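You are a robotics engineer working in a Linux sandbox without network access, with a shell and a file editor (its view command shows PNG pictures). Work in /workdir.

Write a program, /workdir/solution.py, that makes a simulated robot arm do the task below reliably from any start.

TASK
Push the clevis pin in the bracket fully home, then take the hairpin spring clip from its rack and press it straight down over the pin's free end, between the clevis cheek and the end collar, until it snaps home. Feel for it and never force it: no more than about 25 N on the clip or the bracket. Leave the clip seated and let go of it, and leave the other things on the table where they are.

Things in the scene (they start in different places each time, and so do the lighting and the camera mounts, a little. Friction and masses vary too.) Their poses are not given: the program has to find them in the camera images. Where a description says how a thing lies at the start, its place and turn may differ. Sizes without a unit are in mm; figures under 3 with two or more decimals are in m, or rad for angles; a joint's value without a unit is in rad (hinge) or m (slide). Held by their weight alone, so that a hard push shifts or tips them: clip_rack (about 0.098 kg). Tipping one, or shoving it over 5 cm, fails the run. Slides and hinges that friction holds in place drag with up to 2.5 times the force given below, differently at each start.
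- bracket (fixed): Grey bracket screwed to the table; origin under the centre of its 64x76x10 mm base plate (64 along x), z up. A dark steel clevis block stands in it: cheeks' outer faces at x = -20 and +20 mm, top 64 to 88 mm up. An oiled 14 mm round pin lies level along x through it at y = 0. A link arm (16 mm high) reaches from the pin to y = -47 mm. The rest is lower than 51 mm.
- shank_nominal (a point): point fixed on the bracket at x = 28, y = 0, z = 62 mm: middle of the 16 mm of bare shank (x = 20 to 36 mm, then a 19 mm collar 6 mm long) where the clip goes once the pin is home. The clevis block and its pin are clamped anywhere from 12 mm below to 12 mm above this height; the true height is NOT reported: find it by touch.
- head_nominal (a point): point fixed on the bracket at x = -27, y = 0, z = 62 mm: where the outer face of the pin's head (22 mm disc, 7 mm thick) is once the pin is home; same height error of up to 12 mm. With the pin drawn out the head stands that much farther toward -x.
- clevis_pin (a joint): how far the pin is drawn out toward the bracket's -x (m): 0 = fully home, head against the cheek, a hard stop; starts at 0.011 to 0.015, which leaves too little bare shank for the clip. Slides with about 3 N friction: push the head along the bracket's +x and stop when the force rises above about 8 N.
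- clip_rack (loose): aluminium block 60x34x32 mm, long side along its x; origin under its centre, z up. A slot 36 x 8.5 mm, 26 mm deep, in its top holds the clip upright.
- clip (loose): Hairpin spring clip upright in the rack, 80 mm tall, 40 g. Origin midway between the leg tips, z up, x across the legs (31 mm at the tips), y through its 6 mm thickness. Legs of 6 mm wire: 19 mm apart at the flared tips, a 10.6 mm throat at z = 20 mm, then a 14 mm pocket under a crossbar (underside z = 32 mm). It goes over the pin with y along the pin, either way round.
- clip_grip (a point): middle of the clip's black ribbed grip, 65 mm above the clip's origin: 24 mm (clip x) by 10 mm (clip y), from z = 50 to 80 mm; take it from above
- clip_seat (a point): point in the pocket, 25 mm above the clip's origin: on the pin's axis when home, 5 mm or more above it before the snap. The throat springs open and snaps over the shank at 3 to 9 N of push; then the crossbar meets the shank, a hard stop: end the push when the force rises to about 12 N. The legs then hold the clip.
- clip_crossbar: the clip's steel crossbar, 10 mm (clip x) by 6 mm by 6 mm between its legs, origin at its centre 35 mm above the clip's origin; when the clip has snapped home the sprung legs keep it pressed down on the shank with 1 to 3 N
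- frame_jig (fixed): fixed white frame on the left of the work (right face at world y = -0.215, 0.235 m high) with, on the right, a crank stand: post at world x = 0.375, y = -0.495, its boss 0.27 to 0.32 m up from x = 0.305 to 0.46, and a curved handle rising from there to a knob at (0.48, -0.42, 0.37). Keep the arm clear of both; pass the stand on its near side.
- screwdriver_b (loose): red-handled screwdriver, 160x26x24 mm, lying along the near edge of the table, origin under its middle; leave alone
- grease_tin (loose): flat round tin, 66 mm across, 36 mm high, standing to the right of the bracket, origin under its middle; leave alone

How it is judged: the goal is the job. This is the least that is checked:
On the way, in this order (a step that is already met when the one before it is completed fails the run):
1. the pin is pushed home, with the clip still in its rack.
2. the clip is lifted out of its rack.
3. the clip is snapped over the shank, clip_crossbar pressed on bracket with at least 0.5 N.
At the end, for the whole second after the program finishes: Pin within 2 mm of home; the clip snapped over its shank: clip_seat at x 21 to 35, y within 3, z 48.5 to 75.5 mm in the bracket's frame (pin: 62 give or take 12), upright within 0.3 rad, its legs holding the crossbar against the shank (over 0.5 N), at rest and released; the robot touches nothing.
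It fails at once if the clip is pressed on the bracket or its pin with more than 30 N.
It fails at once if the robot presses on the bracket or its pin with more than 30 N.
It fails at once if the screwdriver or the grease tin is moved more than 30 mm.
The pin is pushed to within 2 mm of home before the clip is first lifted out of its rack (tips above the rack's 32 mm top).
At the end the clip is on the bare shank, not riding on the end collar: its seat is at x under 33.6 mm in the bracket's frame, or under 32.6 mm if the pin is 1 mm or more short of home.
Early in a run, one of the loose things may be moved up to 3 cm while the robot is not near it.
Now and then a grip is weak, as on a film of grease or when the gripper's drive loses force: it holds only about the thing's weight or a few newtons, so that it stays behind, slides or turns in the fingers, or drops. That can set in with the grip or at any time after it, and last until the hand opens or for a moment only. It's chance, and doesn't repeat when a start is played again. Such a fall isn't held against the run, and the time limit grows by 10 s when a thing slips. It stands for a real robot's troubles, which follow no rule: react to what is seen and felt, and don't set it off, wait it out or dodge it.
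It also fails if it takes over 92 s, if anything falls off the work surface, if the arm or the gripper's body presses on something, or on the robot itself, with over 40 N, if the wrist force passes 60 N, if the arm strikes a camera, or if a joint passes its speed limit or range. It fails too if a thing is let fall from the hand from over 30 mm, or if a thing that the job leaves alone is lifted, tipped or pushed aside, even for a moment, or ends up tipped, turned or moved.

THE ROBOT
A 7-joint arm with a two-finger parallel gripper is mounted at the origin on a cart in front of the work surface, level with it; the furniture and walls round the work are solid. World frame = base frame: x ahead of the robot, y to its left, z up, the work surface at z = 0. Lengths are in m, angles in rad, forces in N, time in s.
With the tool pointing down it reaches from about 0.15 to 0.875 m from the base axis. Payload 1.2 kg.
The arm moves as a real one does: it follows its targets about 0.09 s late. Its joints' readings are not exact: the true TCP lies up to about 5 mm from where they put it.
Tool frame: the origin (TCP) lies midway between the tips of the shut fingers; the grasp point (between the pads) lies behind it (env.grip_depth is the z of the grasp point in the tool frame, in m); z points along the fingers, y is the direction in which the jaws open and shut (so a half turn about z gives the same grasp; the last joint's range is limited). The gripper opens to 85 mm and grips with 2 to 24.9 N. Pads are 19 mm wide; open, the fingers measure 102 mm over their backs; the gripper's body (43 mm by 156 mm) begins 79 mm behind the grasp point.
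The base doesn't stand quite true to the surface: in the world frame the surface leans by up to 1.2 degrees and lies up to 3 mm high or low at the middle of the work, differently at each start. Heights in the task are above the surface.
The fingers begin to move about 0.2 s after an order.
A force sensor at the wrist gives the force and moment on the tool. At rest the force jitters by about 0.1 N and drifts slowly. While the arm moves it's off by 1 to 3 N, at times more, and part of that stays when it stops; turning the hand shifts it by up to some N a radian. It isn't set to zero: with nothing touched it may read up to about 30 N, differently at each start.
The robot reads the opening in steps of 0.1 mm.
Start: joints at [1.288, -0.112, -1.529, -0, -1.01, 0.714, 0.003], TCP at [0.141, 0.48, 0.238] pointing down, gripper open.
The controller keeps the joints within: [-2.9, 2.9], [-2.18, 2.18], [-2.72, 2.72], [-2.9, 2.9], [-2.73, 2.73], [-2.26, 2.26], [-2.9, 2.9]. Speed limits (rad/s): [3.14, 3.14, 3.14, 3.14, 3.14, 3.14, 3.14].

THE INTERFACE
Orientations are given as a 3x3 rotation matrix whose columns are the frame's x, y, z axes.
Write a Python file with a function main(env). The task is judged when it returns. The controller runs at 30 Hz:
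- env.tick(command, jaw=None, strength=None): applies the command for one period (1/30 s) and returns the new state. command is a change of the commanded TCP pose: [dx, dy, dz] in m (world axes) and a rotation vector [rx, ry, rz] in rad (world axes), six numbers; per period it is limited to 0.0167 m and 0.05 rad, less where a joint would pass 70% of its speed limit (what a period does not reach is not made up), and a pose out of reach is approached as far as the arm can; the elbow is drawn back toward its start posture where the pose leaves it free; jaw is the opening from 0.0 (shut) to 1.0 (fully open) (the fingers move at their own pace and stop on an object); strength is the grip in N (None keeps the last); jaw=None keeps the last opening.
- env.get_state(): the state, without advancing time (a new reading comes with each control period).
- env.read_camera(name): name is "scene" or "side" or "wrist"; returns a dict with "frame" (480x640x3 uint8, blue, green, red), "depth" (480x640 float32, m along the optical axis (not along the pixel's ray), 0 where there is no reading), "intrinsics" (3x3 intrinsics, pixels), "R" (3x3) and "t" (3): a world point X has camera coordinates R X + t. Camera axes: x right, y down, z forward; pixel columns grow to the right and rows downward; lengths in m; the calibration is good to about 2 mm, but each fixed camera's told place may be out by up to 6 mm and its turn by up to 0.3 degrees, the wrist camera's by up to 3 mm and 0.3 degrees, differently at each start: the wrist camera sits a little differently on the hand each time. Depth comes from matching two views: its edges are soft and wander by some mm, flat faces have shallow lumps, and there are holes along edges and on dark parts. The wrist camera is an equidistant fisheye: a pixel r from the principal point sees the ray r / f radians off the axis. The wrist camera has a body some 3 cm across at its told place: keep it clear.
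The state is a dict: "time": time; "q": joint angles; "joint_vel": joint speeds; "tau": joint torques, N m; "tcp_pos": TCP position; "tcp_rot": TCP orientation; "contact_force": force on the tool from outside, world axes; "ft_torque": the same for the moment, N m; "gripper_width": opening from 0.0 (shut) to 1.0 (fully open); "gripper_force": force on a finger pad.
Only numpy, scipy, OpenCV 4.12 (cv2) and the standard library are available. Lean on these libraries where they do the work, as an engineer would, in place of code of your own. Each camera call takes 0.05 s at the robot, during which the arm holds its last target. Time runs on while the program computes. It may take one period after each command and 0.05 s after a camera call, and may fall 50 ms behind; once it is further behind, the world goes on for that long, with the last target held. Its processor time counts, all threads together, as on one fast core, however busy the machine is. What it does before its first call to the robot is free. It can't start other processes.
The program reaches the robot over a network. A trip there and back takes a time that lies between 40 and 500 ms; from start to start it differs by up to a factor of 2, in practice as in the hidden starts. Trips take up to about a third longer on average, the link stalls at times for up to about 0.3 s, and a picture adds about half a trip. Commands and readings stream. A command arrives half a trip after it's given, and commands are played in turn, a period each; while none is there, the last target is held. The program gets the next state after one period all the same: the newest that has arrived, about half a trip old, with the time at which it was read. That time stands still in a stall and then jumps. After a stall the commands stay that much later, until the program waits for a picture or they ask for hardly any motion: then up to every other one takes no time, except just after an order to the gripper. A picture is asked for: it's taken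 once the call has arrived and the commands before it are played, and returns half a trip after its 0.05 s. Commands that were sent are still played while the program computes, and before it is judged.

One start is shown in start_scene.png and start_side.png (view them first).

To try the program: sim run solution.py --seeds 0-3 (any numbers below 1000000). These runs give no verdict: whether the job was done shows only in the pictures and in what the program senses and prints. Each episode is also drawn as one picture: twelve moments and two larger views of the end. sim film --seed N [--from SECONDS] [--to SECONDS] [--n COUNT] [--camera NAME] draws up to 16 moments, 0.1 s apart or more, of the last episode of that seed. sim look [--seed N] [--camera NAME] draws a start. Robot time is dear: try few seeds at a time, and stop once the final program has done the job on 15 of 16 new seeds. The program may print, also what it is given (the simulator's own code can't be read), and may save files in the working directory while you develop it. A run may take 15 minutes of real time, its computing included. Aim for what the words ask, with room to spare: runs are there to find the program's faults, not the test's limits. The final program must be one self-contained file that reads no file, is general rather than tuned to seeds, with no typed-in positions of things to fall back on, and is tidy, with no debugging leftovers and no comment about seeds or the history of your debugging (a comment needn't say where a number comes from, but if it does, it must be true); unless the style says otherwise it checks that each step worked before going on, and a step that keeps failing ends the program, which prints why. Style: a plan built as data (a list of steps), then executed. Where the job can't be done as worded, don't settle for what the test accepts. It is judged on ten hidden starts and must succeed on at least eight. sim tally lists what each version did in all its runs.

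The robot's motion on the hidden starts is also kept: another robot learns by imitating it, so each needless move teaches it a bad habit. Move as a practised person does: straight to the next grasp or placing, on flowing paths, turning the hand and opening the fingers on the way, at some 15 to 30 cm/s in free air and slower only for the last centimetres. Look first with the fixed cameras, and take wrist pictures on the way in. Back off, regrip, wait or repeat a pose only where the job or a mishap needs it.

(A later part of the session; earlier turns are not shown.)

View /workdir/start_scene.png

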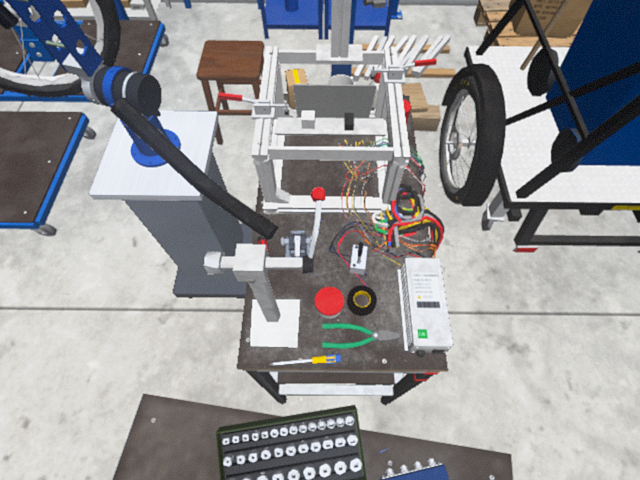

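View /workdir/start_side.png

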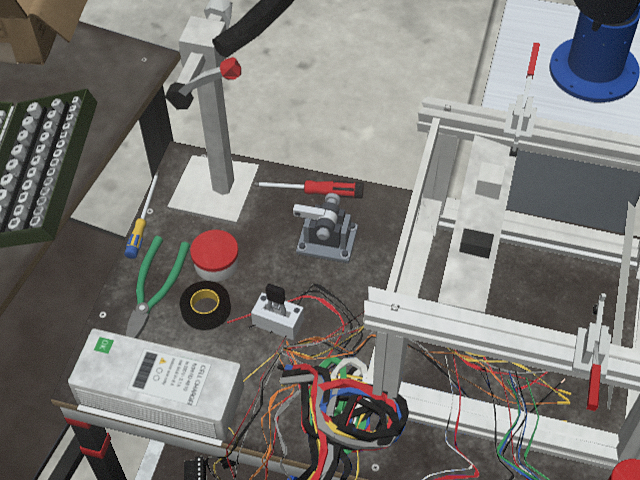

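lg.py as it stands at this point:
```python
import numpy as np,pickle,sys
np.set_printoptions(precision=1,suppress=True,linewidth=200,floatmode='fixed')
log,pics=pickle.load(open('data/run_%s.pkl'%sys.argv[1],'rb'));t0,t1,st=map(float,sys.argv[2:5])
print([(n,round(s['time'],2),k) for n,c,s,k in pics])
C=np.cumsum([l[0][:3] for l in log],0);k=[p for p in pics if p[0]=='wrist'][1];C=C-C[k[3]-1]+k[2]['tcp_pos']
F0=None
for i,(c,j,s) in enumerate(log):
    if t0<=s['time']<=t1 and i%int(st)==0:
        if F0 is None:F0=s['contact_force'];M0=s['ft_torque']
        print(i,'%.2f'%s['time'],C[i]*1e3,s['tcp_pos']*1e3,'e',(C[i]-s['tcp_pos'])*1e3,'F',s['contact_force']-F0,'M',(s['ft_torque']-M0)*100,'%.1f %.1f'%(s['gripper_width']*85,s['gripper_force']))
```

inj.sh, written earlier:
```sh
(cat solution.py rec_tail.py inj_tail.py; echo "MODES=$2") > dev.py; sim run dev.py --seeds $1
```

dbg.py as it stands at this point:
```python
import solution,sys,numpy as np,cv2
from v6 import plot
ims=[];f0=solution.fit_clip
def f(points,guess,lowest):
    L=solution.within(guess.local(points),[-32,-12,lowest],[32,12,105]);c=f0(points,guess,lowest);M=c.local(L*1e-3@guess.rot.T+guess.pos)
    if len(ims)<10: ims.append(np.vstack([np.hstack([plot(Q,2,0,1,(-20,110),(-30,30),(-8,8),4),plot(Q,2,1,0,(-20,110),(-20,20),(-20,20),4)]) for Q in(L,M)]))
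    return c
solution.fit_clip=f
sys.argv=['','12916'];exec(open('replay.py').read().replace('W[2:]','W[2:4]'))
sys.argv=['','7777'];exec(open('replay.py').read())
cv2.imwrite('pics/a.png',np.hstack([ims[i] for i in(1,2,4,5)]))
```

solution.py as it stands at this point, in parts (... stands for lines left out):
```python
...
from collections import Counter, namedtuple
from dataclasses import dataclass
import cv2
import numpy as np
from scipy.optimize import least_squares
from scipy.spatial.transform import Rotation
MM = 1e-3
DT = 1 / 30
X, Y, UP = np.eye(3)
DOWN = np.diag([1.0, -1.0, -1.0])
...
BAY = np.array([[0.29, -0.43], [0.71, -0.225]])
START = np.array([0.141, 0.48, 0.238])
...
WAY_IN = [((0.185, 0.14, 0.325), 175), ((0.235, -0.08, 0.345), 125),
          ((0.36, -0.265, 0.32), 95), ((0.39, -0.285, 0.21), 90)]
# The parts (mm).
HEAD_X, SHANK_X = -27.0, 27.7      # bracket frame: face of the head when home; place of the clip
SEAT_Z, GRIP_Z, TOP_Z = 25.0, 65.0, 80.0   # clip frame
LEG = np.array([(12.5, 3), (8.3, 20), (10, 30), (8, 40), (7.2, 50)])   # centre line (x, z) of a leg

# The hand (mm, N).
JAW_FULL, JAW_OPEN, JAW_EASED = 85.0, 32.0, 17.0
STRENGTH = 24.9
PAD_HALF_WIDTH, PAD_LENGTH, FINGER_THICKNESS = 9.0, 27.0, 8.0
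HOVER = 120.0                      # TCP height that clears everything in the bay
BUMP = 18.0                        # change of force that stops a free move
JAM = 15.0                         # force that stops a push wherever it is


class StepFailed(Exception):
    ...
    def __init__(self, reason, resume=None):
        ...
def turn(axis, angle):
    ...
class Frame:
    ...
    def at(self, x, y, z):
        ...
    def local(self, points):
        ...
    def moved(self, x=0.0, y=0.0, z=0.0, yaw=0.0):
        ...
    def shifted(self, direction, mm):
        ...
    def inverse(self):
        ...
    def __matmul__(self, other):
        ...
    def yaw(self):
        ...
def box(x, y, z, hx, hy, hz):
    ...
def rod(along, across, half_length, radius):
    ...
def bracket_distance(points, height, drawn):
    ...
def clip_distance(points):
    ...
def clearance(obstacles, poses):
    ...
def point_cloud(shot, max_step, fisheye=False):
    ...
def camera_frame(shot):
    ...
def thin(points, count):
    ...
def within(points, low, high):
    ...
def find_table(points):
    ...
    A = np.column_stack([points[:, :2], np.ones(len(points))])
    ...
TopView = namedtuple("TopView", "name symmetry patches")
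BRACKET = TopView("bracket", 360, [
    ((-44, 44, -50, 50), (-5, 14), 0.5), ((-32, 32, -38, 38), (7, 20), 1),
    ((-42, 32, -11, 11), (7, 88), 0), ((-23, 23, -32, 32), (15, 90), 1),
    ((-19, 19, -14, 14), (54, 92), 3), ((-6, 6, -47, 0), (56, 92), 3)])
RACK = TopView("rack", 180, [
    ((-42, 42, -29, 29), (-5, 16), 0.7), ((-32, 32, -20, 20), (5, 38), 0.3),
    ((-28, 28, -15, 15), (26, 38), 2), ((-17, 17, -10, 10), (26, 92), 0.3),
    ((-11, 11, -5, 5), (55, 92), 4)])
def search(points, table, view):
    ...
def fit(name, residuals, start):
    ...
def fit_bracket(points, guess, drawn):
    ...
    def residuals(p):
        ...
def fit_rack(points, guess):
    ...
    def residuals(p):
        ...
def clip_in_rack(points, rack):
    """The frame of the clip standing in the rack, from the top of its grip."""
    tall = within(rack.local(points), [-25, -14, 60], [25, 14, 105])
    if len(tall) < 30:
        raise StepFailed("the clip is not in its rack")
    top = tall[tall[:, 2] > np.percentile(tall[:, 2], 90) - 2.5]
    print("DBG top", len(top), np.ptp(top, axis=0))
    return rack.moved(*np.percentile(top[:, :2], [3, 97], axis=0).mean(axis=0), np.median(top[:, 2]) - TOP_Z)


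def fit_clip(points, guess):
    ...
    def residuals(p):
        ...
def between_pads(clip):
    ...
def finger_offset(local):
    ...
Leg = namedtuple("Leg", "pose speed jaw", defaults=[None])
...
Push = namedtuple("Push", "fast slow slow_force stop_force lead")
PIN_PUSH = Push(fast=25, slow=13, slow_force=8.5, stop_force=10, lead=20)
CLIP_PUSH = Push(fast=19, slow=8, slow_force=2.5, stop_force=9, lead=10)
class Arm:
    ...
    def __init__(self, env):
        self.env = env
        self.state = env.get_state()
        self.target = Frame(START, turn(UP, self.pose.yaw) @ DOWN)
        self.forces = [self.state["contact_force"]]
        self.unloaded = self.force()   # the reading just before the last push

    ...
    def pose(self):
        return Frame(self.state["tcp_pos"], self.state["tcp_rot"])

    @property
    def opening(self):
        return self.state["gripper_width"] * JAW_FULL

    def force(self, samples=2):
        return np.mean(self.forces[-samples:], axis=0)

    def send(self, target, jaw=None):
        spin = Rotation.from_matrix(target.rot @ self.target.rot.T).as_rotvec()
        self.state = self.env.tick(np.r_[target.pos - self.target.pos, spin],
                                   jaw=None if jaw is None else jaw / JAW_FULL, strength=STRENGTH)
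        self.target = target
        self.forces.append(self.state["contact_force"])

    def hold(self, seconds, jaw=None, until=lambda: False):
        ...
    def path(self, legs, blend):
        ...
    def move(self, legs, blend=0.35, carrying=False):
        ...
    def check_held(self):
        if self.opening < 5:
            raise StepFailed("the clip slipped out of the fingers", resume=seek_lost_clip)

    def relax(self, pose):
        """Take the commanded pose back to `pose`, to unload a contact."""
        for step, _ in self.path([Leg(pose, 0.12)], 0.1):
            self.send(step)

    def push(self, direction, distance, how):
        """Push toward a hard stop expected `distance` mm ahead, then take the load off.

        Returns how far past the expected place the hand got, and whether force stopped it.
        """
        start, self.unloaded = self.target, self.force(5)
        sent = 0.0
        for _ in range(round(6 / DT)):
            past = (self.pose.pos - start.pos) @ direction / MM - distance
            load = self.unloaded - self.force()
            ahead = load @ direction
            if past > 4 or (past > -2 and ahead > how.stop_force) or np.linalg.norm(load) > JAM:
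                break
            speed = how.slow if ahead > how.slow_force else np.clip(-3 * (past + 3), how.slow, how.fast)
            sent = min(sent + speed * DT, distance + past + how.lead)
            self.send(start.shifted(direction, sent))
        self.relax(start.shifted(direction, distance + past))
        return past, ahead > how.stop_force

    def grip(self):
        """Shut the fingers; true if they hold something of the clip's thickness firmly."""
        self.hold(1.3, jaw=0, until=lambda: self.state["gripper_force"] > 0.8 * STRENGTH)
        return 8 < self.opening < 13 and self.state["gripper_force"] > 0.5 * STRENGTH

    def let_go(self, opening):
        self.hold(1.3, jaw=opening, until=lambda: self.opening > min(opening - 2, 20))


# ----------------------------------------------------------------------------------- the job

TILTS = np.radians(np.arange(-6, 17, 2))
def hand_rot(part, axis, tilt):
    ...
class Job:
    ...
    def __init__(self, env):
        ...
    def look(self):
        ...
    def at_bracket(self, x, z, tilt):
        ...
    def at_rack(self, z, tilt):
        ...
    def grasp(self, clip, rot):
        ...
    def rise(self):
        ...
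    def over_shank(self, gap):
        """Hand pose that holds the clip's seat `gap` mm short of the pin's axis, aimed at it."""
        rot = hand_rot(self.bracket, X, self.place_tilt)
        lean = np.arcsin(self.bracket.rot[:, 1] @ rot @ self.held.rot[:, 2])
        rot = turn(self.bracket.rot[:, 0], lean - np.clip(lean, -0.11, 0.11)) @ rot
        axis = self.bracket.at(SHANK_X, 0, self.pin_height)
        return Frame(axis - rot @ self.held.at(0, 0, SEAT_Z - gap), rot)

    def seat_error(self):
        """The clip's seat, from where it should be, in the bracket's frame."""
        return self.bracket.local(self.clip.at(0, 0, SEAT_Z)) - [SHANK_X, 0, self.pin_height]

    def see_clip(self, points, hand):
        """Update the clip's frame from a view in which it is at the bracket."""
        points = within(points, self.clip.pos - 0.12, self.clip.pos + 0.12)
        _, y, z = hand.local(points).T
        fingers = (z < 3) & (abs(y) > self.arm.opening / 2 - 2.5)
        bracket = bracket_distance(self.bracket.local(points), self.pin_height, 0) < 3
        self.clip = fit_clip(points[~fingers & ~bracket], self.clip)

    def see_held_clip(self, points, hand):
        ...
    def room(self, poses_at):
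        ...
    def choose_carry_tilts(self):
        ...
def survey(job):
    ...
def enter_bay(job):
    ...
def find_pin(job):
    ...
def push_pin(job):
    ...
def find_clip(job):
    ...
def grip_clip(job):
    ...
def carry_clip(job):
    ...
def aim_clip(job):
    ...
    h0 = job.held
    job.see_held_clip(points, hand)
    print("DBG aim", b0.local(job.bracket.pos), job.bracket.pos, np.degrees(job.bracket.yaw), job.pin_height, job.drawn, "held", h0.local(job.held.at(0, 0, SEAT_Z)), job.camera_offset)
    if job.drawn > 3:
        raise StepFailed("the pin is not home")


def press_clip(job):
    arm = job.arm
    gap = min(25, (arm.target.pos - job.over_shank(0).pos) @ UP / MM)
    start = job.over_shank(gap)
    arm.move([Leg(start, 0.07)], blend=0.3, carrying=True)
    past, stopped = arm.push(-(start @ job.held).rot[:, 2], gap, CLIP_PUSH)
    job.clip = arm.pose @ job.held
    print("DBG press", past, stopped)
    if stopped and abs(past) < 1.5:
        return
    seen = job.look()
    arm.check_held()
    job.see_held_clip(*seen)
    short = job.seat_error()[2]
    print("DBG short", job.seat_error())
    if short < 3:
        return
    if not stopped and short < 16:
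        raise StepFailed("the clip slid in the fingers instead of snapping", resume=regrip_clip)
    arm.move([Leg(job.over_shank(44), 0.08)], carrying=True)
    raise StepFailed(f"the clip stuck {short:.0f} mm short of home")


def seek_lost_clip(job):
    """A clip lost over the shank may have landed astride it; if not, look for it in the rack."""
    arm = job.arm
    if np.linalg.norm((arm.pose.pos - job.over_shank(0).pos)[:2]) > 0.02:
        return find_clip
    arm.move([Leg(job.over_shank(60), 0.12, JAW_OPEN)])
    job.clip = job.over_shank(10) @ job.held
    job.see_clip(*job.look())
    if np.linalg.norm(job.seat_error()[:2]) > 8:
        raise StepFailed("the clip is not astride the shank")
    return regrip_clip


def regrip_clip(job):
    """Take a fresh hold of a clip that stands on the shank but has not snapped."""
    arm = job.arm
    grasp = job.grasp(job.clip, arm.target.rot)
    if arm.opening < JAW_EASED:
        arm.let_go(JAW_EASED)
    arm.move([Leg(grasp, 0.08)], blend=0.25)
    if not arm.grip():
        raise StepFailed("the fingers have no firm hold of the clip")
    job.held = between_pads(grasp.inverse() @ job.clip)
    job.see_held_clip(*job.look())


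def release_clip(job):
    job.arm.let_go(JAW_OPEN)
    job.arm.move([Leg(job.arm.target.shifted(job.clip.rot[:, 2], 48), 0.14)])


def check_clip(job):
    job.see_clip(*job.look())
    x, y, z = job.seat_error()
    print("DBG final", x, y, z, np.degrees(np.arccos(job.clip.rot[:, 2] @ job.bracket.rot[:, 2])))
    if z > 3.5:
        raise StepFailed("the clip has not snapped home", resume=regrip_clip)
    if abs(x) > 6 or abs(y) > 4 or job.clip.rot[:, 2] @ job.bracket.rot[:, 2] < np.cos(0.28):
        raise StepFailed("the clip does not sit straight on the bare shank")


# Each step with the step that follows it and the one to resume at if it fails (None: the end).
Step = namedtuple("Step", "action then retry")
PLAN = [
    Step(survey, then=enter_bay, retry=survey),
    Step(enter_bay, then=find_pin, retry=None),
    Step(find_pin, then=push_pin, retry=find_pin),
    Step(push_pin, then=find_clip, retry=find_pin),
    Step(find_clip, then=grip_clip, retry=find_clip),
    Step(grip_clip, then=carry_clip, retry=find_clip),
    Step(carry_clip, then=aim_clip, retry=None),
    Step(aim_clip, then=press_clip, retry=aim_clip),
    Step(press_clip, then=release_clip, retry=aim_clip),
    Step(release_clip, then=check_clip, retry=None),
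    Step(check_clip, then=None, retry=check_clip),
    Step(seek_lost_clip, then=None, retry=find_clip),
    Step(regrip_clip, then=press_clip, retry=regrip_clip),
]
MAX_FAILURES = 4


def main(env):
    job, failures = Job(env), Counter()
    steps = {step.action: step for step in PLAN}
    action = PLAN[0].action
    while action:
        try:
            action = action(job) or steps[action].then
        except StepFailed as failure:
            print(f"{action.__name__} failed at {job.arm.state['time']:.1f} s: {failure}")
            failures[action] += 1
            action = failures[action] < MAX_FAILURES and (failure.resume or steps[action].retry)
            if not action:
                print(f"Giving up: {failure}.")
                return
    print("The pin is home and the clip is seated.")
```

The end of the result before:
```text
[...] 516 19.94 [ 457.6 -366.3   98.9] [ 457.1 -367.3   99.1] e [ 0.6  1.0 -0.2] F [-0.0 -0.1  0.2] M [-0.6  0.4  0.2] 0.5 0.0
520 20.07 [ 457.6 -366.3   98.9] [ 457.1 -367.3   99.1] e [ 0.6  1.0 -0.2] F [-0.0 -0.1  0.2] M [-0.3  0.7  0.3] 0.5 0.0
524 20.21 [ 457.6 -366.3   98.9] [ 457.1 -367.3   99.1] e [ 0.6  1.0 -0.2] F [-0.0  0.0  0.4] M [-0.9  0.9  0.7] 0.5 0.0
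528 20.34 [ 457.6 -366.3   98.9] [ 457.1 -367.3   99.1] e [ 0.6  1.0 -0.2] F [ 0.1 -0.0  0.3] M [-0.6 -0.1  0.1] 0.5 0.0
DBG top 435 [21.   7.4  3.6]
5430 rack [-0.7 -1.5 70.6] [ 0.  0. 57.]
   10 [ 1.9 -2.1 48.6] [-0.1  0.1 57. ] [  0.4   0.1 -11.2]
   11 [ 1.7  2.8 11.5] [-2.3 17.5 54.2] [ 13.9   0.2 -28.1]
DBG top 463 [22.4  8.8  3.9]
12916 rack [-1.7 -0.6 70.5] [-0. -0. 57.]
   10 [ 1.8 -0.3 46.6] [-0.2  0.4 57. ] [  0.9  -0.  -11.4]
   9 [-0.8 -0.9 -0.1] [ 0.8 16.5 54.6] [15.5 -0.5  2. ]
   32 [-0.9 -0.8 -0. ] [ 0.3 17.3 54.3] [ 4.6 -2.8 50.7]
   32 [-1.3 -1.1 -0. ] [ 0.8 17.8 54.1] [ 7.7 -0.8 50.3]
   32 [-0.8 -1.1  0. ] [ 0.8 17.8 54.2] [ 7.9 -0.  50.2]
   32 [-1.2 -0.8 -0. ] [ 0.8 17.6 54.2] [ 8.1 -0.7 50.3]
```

```bash
cd /workdir; python3 - <<'E'
s=open('solution.py').read()
def rep(a,b):
    global s
    assert s.count(a)==1,(a,s.count(a)); s=s.replace(a,b)
def between(a,b,new):
    global s
    i=s.index(a);j=s.index(b,i);s=s[:i]+new+s[j:]
rep("def push(self, direction, distance, how):","def push(self, direction, distance, how, slipping=None):")
rep('''        Returns how far past the expected place the hand got, and whether force stopped it.
''','''        `slipping(past, peak force)` may end it early. Returns how far past the expected place
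        the hand got, and whether force stopped it.
''')
rep("        sent = 0.0\n","        sent = peak = 0.0\n")
rep('''            if past > 4 or (past > -2 and ahead > how.stop_force) or np.linalg.norm(load) > JAM:
                break
''','''            peak = max(peak, ahead)
            if past > 4 or (past > -2 and ahead > how.stop_force) or np.linalg.norm(load) > JAM:
                break
            if slipping and slipping(past, peak):
                break
''')
rep("strength=STRENGTH)","strength=self.strength)")
rep("        self.forces = [self.state","        self.strength = FIRM\n        self.forces = [self.state")
rep("STRENGTH = 24.9\n","FIRM, LIGHT = 24.9, 4.0\n")
between("    def grip(self)","    def let_go",'''    def grip(self, strength=FIRM):
        """Shut the fingers; true if they then hold something of the clip's thickness."""
        self.strength = strength
        self.hold(1.3, jaw=0, until=lambda: self.gripping)
        return self.gripping

''')
rep('''    def force(self, samples''','''    @property
    def gripping(self):
        return 8 < self.opening < 13 and self.state["gripper_force"] > 0.6 * self.strength

    def force(self, samples''')
rep("resume=seek_lost_clip","resume=find_clip")
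between("        lean = np.arcsin(","        axis = self.bracket.at","")
between("def press_clip","def release_clip",'''def press_clip(job):
    arm = job.arm

    def slipping(past, peak):
        """On the shank with a weak grip, or well into the throat without feeling it."""
        return (past > -10 and not arm.gripping) or (past > -3.5 and peak < 1.5)

    gap = min(25, (arm.target.pos - job.over_shank(0).pos) @ UP / MM)
    start = job.over_shank(gap)
    arm.move([Leg(start, 0.07)], blend=0.3, carrying=True)
    past, stopped = arm.push(-(start @ job.held).rot[:, 2], gap, CLIP_PUSH, slipping)
    job.clip = arm.pose @ job.held
    print("DBG press", past, stopped)
    if stopped and abs(past) < 1.8:
        return
    seen = job.look()
    arm.check_held()
    job.see_held_clip(*seen)
    short = job.seat_error()[2]
    print("DBG short", job.seat_error(), job.held.at(0, 0, GRIP_Z), job.lean())
    if short < SNAPPED:
        return
    if not stopped and short < ASTRIDE:
        raise StepFailed("the clip slid in the fingers instead of snapping", resume=regrip_clip)
    arm.move([Leg(job.over_shank(44), 0.08)], carrying=True)
    raise StepFailed(f"the clip stuck {short:.0f} mm short of home")


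def regrip_clip(job):
    """Take a fresh hold of a clip that stands on the shank unsnapped, before it can topple."""
    arm = job.arm
    grasp = job.grasp(job.clip, arm.target.rot)
    if arm.opening < 13 and np.linalg.norm(grasp.pos - arm.pose.pos) < 10.5 * MM:
        arm.hold(0.17, jaw=JAW_EASED)
        arm.hold(0.9, jaw=0, until=lambda: arm.opening > 13)
        grasp = arm.pose
    else:
        # The pads sit so low on the clip that they would meet the clevis: take it higher up.
        arm.move([Leg(grasp, 0.08, JAW_EASED)], blend=0.25)
    if not arm.grip():
        raise StepFailed("the fingers have no firm hold of the clip")
    job.held = grasp.inverse() @ job.clip
    job.see_held_clip(*job.look())


def straighten_clip(job):
    """Swing a seated clip upright round the shank, held so lightly that it turns between the pads."""
    arm = job.arm
    arm.move([Leg(job.grasp(job.clip, arm.target.rot), 0.08, JAW_OPEN)])
    if not arm.grip(LIGHT):
        arm.let_go(JAW_OPEN)
        raise StepFailed("the fingers have no hold of the clip")
    seat = Frame(job.clip.at(0, 0, SEAT_Z), job.bracket.rot @ turn(UP, np.pi / 2))
    job.clip = seat.moved(z=-SEAT_Z)
    arm.move([Leg(job.grasp(job.clip, arm.target.rot), 0.03)])


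''')
between("def check_clip","MAX_FAILURES",'''def check_clip(job):
    job.see_clip(*job.look())
    along, across, short = job.seat_error()
    print("DBG final", job.seat_error(), job.lean())
    if abs(along) > 6 or abs(across) > 5 or short > ASTRIDE:
        raise StepFailed("the clip is not on the bare shank")
    if short > SNAPPED:
        raise StepFailed("the clip has not snapped home", resume=regrip_clip)
    if job.lean() > 0.2:
        raise StepFailed("the clip leans", resume=straighten_clip)


# Each step, the one that follows it, and the one to resume at if it fails (None ends the plan).
Step = namedtuple("Step", "action then retry")
PLAN = [
    Step(survey, then=enter_bay, retry=survey),
    Step(enter_bay, then=find_pin, retry=None),
    Step(find_pin, then=push_pin, retry=find_pin),
    Step(push_pin, then=find_clip, retry=find_pin),
    Step(find_clip, then=grip_clip, retry=find_clip),
    Step(grip_clip, then=carry_clip, retry=find_clip),
    Step(carry_clip, then=aim_clip, retry=None),
    Step(aim_clip, then=press_clip, retry=aim_clip),
    Step(press_clip, then=release_clip, retry=aim_clip),
    Step(release_clip, then=check_clip, retry=None),
    Step(check_clip, then=None, retry=check_clip),
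    # Reached only after a mishap.
    Step(regrip_clip, then=press_clip, retry=regrip_clip),
    Step(straighten_clip, then=release_clip, retry=release_clip),
]
''')
rep('''    def see_clip(self''','''    def lean(self):
        return np.arccos(min(1.0, self.clip.rot[:, 2] @ self.bracket.rot[:, 2]))

    def see_clip(self''')
rep("LEG = np","SNAPPED, ASTRIDE = 3.0, 15.0       # most that the seat is above the pin's axis when home; when resting on it\nLEG = np")
rep('''            action = action(job) or steps[action].then''','''            action(job)
            action = steps[action].then''')
rep('''    print("DBG top", len(top), np.ptp(top, axis=0))\n''','')
open('solution.py','w').write(s)
E
sed -i 's/jaw>0.15/jaw>0.19/' inj_tail.py
sh inj.sh 11,8,10,5 "{12916:('press_clip',8,8,11.),266:('press_clip',25,999,10.15),5430:('press_clip',0,999,10.15),3935:('press_clip',10,999,'weak')}"
```

```text
seed 11: ran (24.68 s, 0.41 s of it while the program computed)
  peaks (forces smoothed over 0.04 s; joint_speed as a share of its limit): {'wrist_N': 18.58, 'joint_speed': 0.42}
  printed:
    mode ('press_clip', 8, 8, 11.0)
    id 12916
    DBG clip in rack [-1.6839 -0.6112 70.506 ] [ 0.5757 -0.3403 -0.0062] [81.9725 10.      8.      8.    ]
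    DBG aim [-1.3504 -0.1619  0.9419] [ 0.4397 -0.3434 -0.0066] -0.5654789548293904 51.05192884884905 0.9689060510338623 held [ 0.5784 -0.0314 24.8005] [ 2.7428  0.1584 -0.0898]
    DBG press -13.072752060721468 True
    DBG short [-0.6043 -0.6736 -0.1922] [ 0.0145 -0.0005  0.0018] 0.27579922724395245
    DBG final [-0.9353 -0.7377 -0.1007] 0.2824947020179439
    check_clip failed at 19.1 s: the clip leans
    DBG final [-2.4915 -0.6566 -0.1474] 0.03412515364981457
    The pin is home and the clip is seated.
seed 8: ran (22.22 s, 0.42 s of it while the program computed)
  peaks (forces smoothed over 0.04 s; joint_speed as a share of its limit): {'wrist_N': 12.95, 'joint_speed': 0.42}
  printed:
    mode ('press_clip', 25, 999, 10.15)
    id 266
    DBG clip in rack [-1.2201 -0.6326 70.5856] [ 0.5287 -0.2745 -0.0044] [107.694   4.      0.      0.   ]
    DBG aim [-1.5042  0.1107  0.765 ] [ 0.4325 -0.2949 -0.0033] 7.0760731979431135 62.97430150681045 0.5888970674614284 held [ 1.3    -0.0086 25.3072] [ 1.1768  1.9954 -1.4341]
    DBG press -9.811178418890485 False
    DBG short [-1.4385 -0.3851 11.9951] [ 0.0027  0.0001 -0.0183] 0.06170819904701969
    press_clip failed at 16.1 s: the clip slid in the fingers instead of snapping
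    DBG press 0.2337904540625999 True
    DBG final [ 0.7483 -4.7136  0.2529] 0.1481800231872755
    The pin is home and the clip is seated.
seed 10: ran (22.97 s, 0.37 s of it while the program computed)
  peaks (forces smoothed over 0.04 s; joint_speed as a share of its limit): {'wrist_N': 13.14, 'joint_speed': 0.42}
  printed:
    mode ('press_clip', 0, 999, 10.15)
    id 5430
    DBG clip in rack [-0.8938 -1.4268 70.5503] [ 0.5552 -0.2862 -0.0029] [110.6146  12.       4.       4.    ]
    DBG aim [-1.0366  0.2728  0.4326] [ 0.425  -0.3694 -0.0013] -18.013574272922963 61.994682709721445 -0.6304446307347571 held [ 0.6323  0.2481 24.5634] [2.0813 3.0084 0.4248]
    DBG press -9.995263115647566 False
    DBG short [-1.0328 -0.398  10.307 ] [ 0.0017 -0.0001 -0.0161] 0.047626299213012
    press_clip failed at 16.9 s: the clip slid in the fingers instead of snapping
    DBG press 0.3157337409722789 True
    DBG final [ 1.5106 -0.8669  0.0305] 0.10166549937274684
    The pin is home and the clip is seated.
seed 5: ran (23.12 s, 0.34 s of it while the program computed)
  peaks (forces smoothed over 0.04 s; joint_speed as a share of its limit): {'wrist_N': 13.86, 'joint_speed': 0.42}
  printed:
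    mode ('press_clip', 10, 999, 'weak')
    id 3935
    DBG clip in rack [-1.7782 -0.0753 70.8073] [ 0.5153 -0.3113 -0.0048] [86.9333 14.      4.      4.    ]
    DBG aim [-1.2932  0.4491  0.448 ] [ 0.3696 -0.3076 -0.0044] 5.002225339033326 71.02678244281645 -0.34117240488854883 held [ 1.1791 -0.3611 25.2071] [-1.2159  0.2004  0.6275]
    DBG press -9.944966711241578 False
    DBG short [-2.3875 -0.9471  8.151 ] [ 0.0006  0.0001 -0.0154] 0.04524182216278212
    press_clip failed at 16.8 s: the clip slid in the fingers instead of snapping
    DBG press 0.0015040918207027687 True
    DBG final [ 1.9872 -0.5402  0.0755] 0.015269361564426733
    The pin is home and the clip is seated.
seed 5 drawn, picture: /workdir/pics/film_45_5.png
seed 8 drawn, picture: /workdir/pics/film_45_8.png
seed 10 drawn, picture: /workdir/pics/film_45_10.png
seed 11 drawn, picture: /workdir/pics/film_45_11.png
4 run
```

```bash
cd /workdir; sed -i 's/def f(points,guess,lowest)/def f(points,guess)/; s/lowest\],/-15],/; s/f0(points,guess,lowest)/f0(points,guess)/' dbg.py; sed -i '/^sys.argv/d;/^cv2.imwrite/d' dbg.py; cat >> dbg.py <<'E'
sys.argv=['','266'];exec(open('replay.py').read())
a=np.hstack(ims[-3:]);b=cv2.resize(pics[-1][1]['frame'][140:400,240:440],(800,1040),interpolation=cv2.INTER_CUBIC)
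cv2.imwrite('pics/a.png',np.hstack([a,b]))
E
python3 dbg.py; python3 lg.py 266 17.5 22 3
```

View /workdir/pics/a.png

```text
266 rack [-1.2 -1.  70.6] [ 0.  0. 57.]
   10 [ 2.4  0.9 45.9] [-0.   0.4 57. ] [  1.6   0.1 -11.7]
   10 [-1.6 -0.3 12. ] [ 0.1  3.5 56.9] [  2.7   0.1 -18.3]
   10 [-0.7 -0.3 12.2] [ 0.7  3.3 56.9] [  3.5  -0.  -13.2]
   32 [ 0.6 -4.7  0.3] [ 0.2  8.4 56.4] [-3.5 -0.5 35.2]
[('side', 0.23, 0), ('scene', 0.54, 0), ('wrist', 0.82, 0), ('wrist', 5.8, 134), ('wrist', 10.45, 261), ('wrist', 13.81, 350), ('wrist', 16.08, 407), ('wrist', 17.18, 430), ('wrist', 20.77, 528)]
438 17.53 [ 462.2 -291.8   98.0] [ 461.6 -292.8   97.9] e [0.5 0.9 0.1] F [0.0 0.0 0.0] M [0.0 0.0 0.0] 9.9 24.9
441 17.60 [ 462.1 -291.9   96.1] [ 461.6 -292.8   97.9] e [ 0.5  0.8 -1.8] F [-0.0 -0.1  0.0] M [-0.1 -0.2  0.4] 9.9 24.9
444 17.60 [ 462.1 -292.1   94.2] [ 461.6 -292.8   97.9] e [ 0.4  0.7 -3.7] F [-0.0 -0.1  0.0] M [-0.1 -0.2  0.4] 9.9 24.9
447 17.82 [ 462.1 -292.2   92.3] [ 461.7 -292.7   97.9] e [ 0.3  0.5 -5.6] F [-0.1 -0.2  0.0] M [-5.4  1.8  0.6] 9.9 24.9
450 17.93 [ 462.0 -292.3   90.4] [ 461.8 -292.7   97.9] e [ 0.3  0.4 -7.5] F [-0.1 -0.5  0.2] M [-5.1  3.0  0.9] 9.9 24.9
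453 18.03 [ 462.0 -292.4   88.5] [ 462.7 -292.6   97.8] e [-0.7  0.3 -9.3] F [-0.2 -0.1  0.2] M [-1.1  5.1  0.6] 9.9 24.9
456 18.12 [ 462.0 -292.4   88.5] [ 463.5 -292.6   97.5] e [-1.6  0.2 -9.0] F [-0.0  0.2  0.6] M [7.5 1.8 0.5] 9.9 24.9
459 18.23 [ 461.9 -292.4   87.3] [ 463.9 -292.6   95.7] e [-1.9  0.1 -8.4] F [ 0.2 -0.2  2.2] M [8.3 0.6 1.0] 9.9 24.9
462 18.32 [ 461.9 -292.5   85.8] [ 464.0 -292.6   93.7] e [-2.1  0.1 -8.0] F [ 0.3 -0.0  4.6] M [ 9.0 -0.0  0.6] 9.9 24.9
465 18.43 [ 461.9 -292.6   85.0] [ 464.0 -292.8   90.9] e [-2.1  0.2 -5.9] F [ 0.3 -0.5  2.1] M [6.2 0.5 0.8] 9.9 24.9
468 18.52 [ 461.9 -292.6   84.2] [ 462.7 -293.0   87.0] e [-0.8  0.4 -2.8] F [ 0.5 -1.1 -1.5] M [-16.9 -14.3  -0.2] 9.9 24.9
471 18.63 [ 461.9 -292.6   83.4] [ 461.2 -293.3   85.8] e [ 0.6  0.7 -2.5] F [ 0.0 -0.4  3.6] M [-2.5  8.5  1.5] 9.9 24.9
474 18.73 [ 461.8 -292.7   82.6] [ 461.2 -293.3   85.8] e [ 0.6  0.6 -3.2] F [-0.1 -0.5  4.4] M [-1.7  7.7  0.9] 9.9 24.9
477 18.82 [ 461.8 -292.7   81.8] [ 461.3 -293.3   85.7] e [ 0.6  0.6 -3.9] F [-0.4 -0.5  6.7] M [-1.9 16.4  1.5] 9.9 24.8
480 18.93 [ 461.8 -292.8   81.0] [ 461.3 -293.3   85.6] e [ 0.5  0.6 -4.7] F [-0.9 -0.3  8.4] M [ 6.9 24.8  2.0] 9.9 24.8
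483 19.02 [ 461.8 -292.8   80.2] [ 461.3 -293.3   85.6] e [ 0.5  0.5 -5.4] F [-1.1 -0.1  9.7] M [12.5 30.9  1.8] 9.9 24.8
486 19.12 [ 461.9 -292.5   85.7] [ 461.3 -293.4   85.5] e [0.6 0.8 0.2] F [-1.5  0.1 11.4] M [21.2 38.0  2.5] 9.9 24.8
489 19.23 [ 461.9 -292.5   86.2] [ 461.5 -293.4   85.5] e [0.5 0.9 0.8] F [-1.7  0.4 12.9] M [25.8 44.6  3.3] 9.9 24.8
492 19.32 [ 461.9 -292.5   86.2] [ 462.4 -293.2   85.4] e [-0.5  0.8  0.8] F [-1.1 -0.1 12.5] M [18.1 36.8  3.1] 9.9 24.8
495 19.41 [ 461.9 -292.5   86.2] [ 462.6 -293.2   85.5] e [-0.7  0.7  0.7] F [-0.4 -0.4 10.1] M [ 3.0 13.6  1.5] 9.9 24.8
498 19.52 [ 461.9 -292.5   86.2] [ 462.6 -293.2   85.5] e [-0.7  0.7  0.7] F [ 0.1 -0.7  9.7] M [-0.4  5.4  0.6] 9.9 24.9
501 19.63 [ 461.9 -292.5   86.2] [ 462.3 -292.7   84.2] e [-0.3  0.2  2.0] F [-0.2 -0.5 -0.1] M [-5.3 -1.6  0.7] 12.0 0.0
504 19.73 [ 461.9 -292.5   86.2] [ 461.8 -290.1   84.1] e [ 0.1 -2.4  2.2] F [-0.1  0.5  0.7] M [4.3 0.8 1.0] 22.0 0.0
507 19.82 [ 462.0 -292.4   87.4] [ 462.8 -289.9   84.1] e [-0.9 -2.5  3.3] F [-0.1  0.1  0.7] M [ 3.5 -0.1  0.4] 30.2 0.0
510 19.93 [ 462.1 -292.0   94.4] [ 463.1 -290.0   84.0] e [-1.0 -2.0 10.4] F [ 0.5 -0.4  0.3] M [-1.9 -4.1  0.6] 31.8 0.0
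513 20.02 [ 462.4 -291.3  107.2] [ 462.7 -290.3   83.9] e [-0.3 -1.0 23.2] F [ 0.6 -0.3  0.1] M [-0.9 -3.5  0.3] 32.0 0.0
516 20.12 [ 462.7 -290.5  120.9] [ 461.5 -290.4   84.0] e [ 1.2 -0.1 36.9] F [ 0.3 -0.1 -0.1] M [ 0.6 -1.2  0.5] 32.0 0.0
519 20.23 [ 462.9 -290.0  130.8] [ 460.3 -290.2   89.4] e [ 2.7  0.2 41.4] F [ 0.6  0.7 -0.7] M [ 5.2 -3.1  0.1] 32.0 0.0
522 20.33 [ 463.0 -289.8  134.0] [ 461.5 -290.7  104.1] e [ 1.5  0.9 29.8] F [ 0.7 -1.0  0.6] M [0.8 0.1 0.5] 32.0 0.0
525 20.42 [ 463.0 -289.8  134.1] [ 462.5 -290.7  117.0] e [ 0.5  0.9 17.2] F [-0.5  0.3  0.5] M [ 1.8 -0.3  0.3] 32.0 0.0
```

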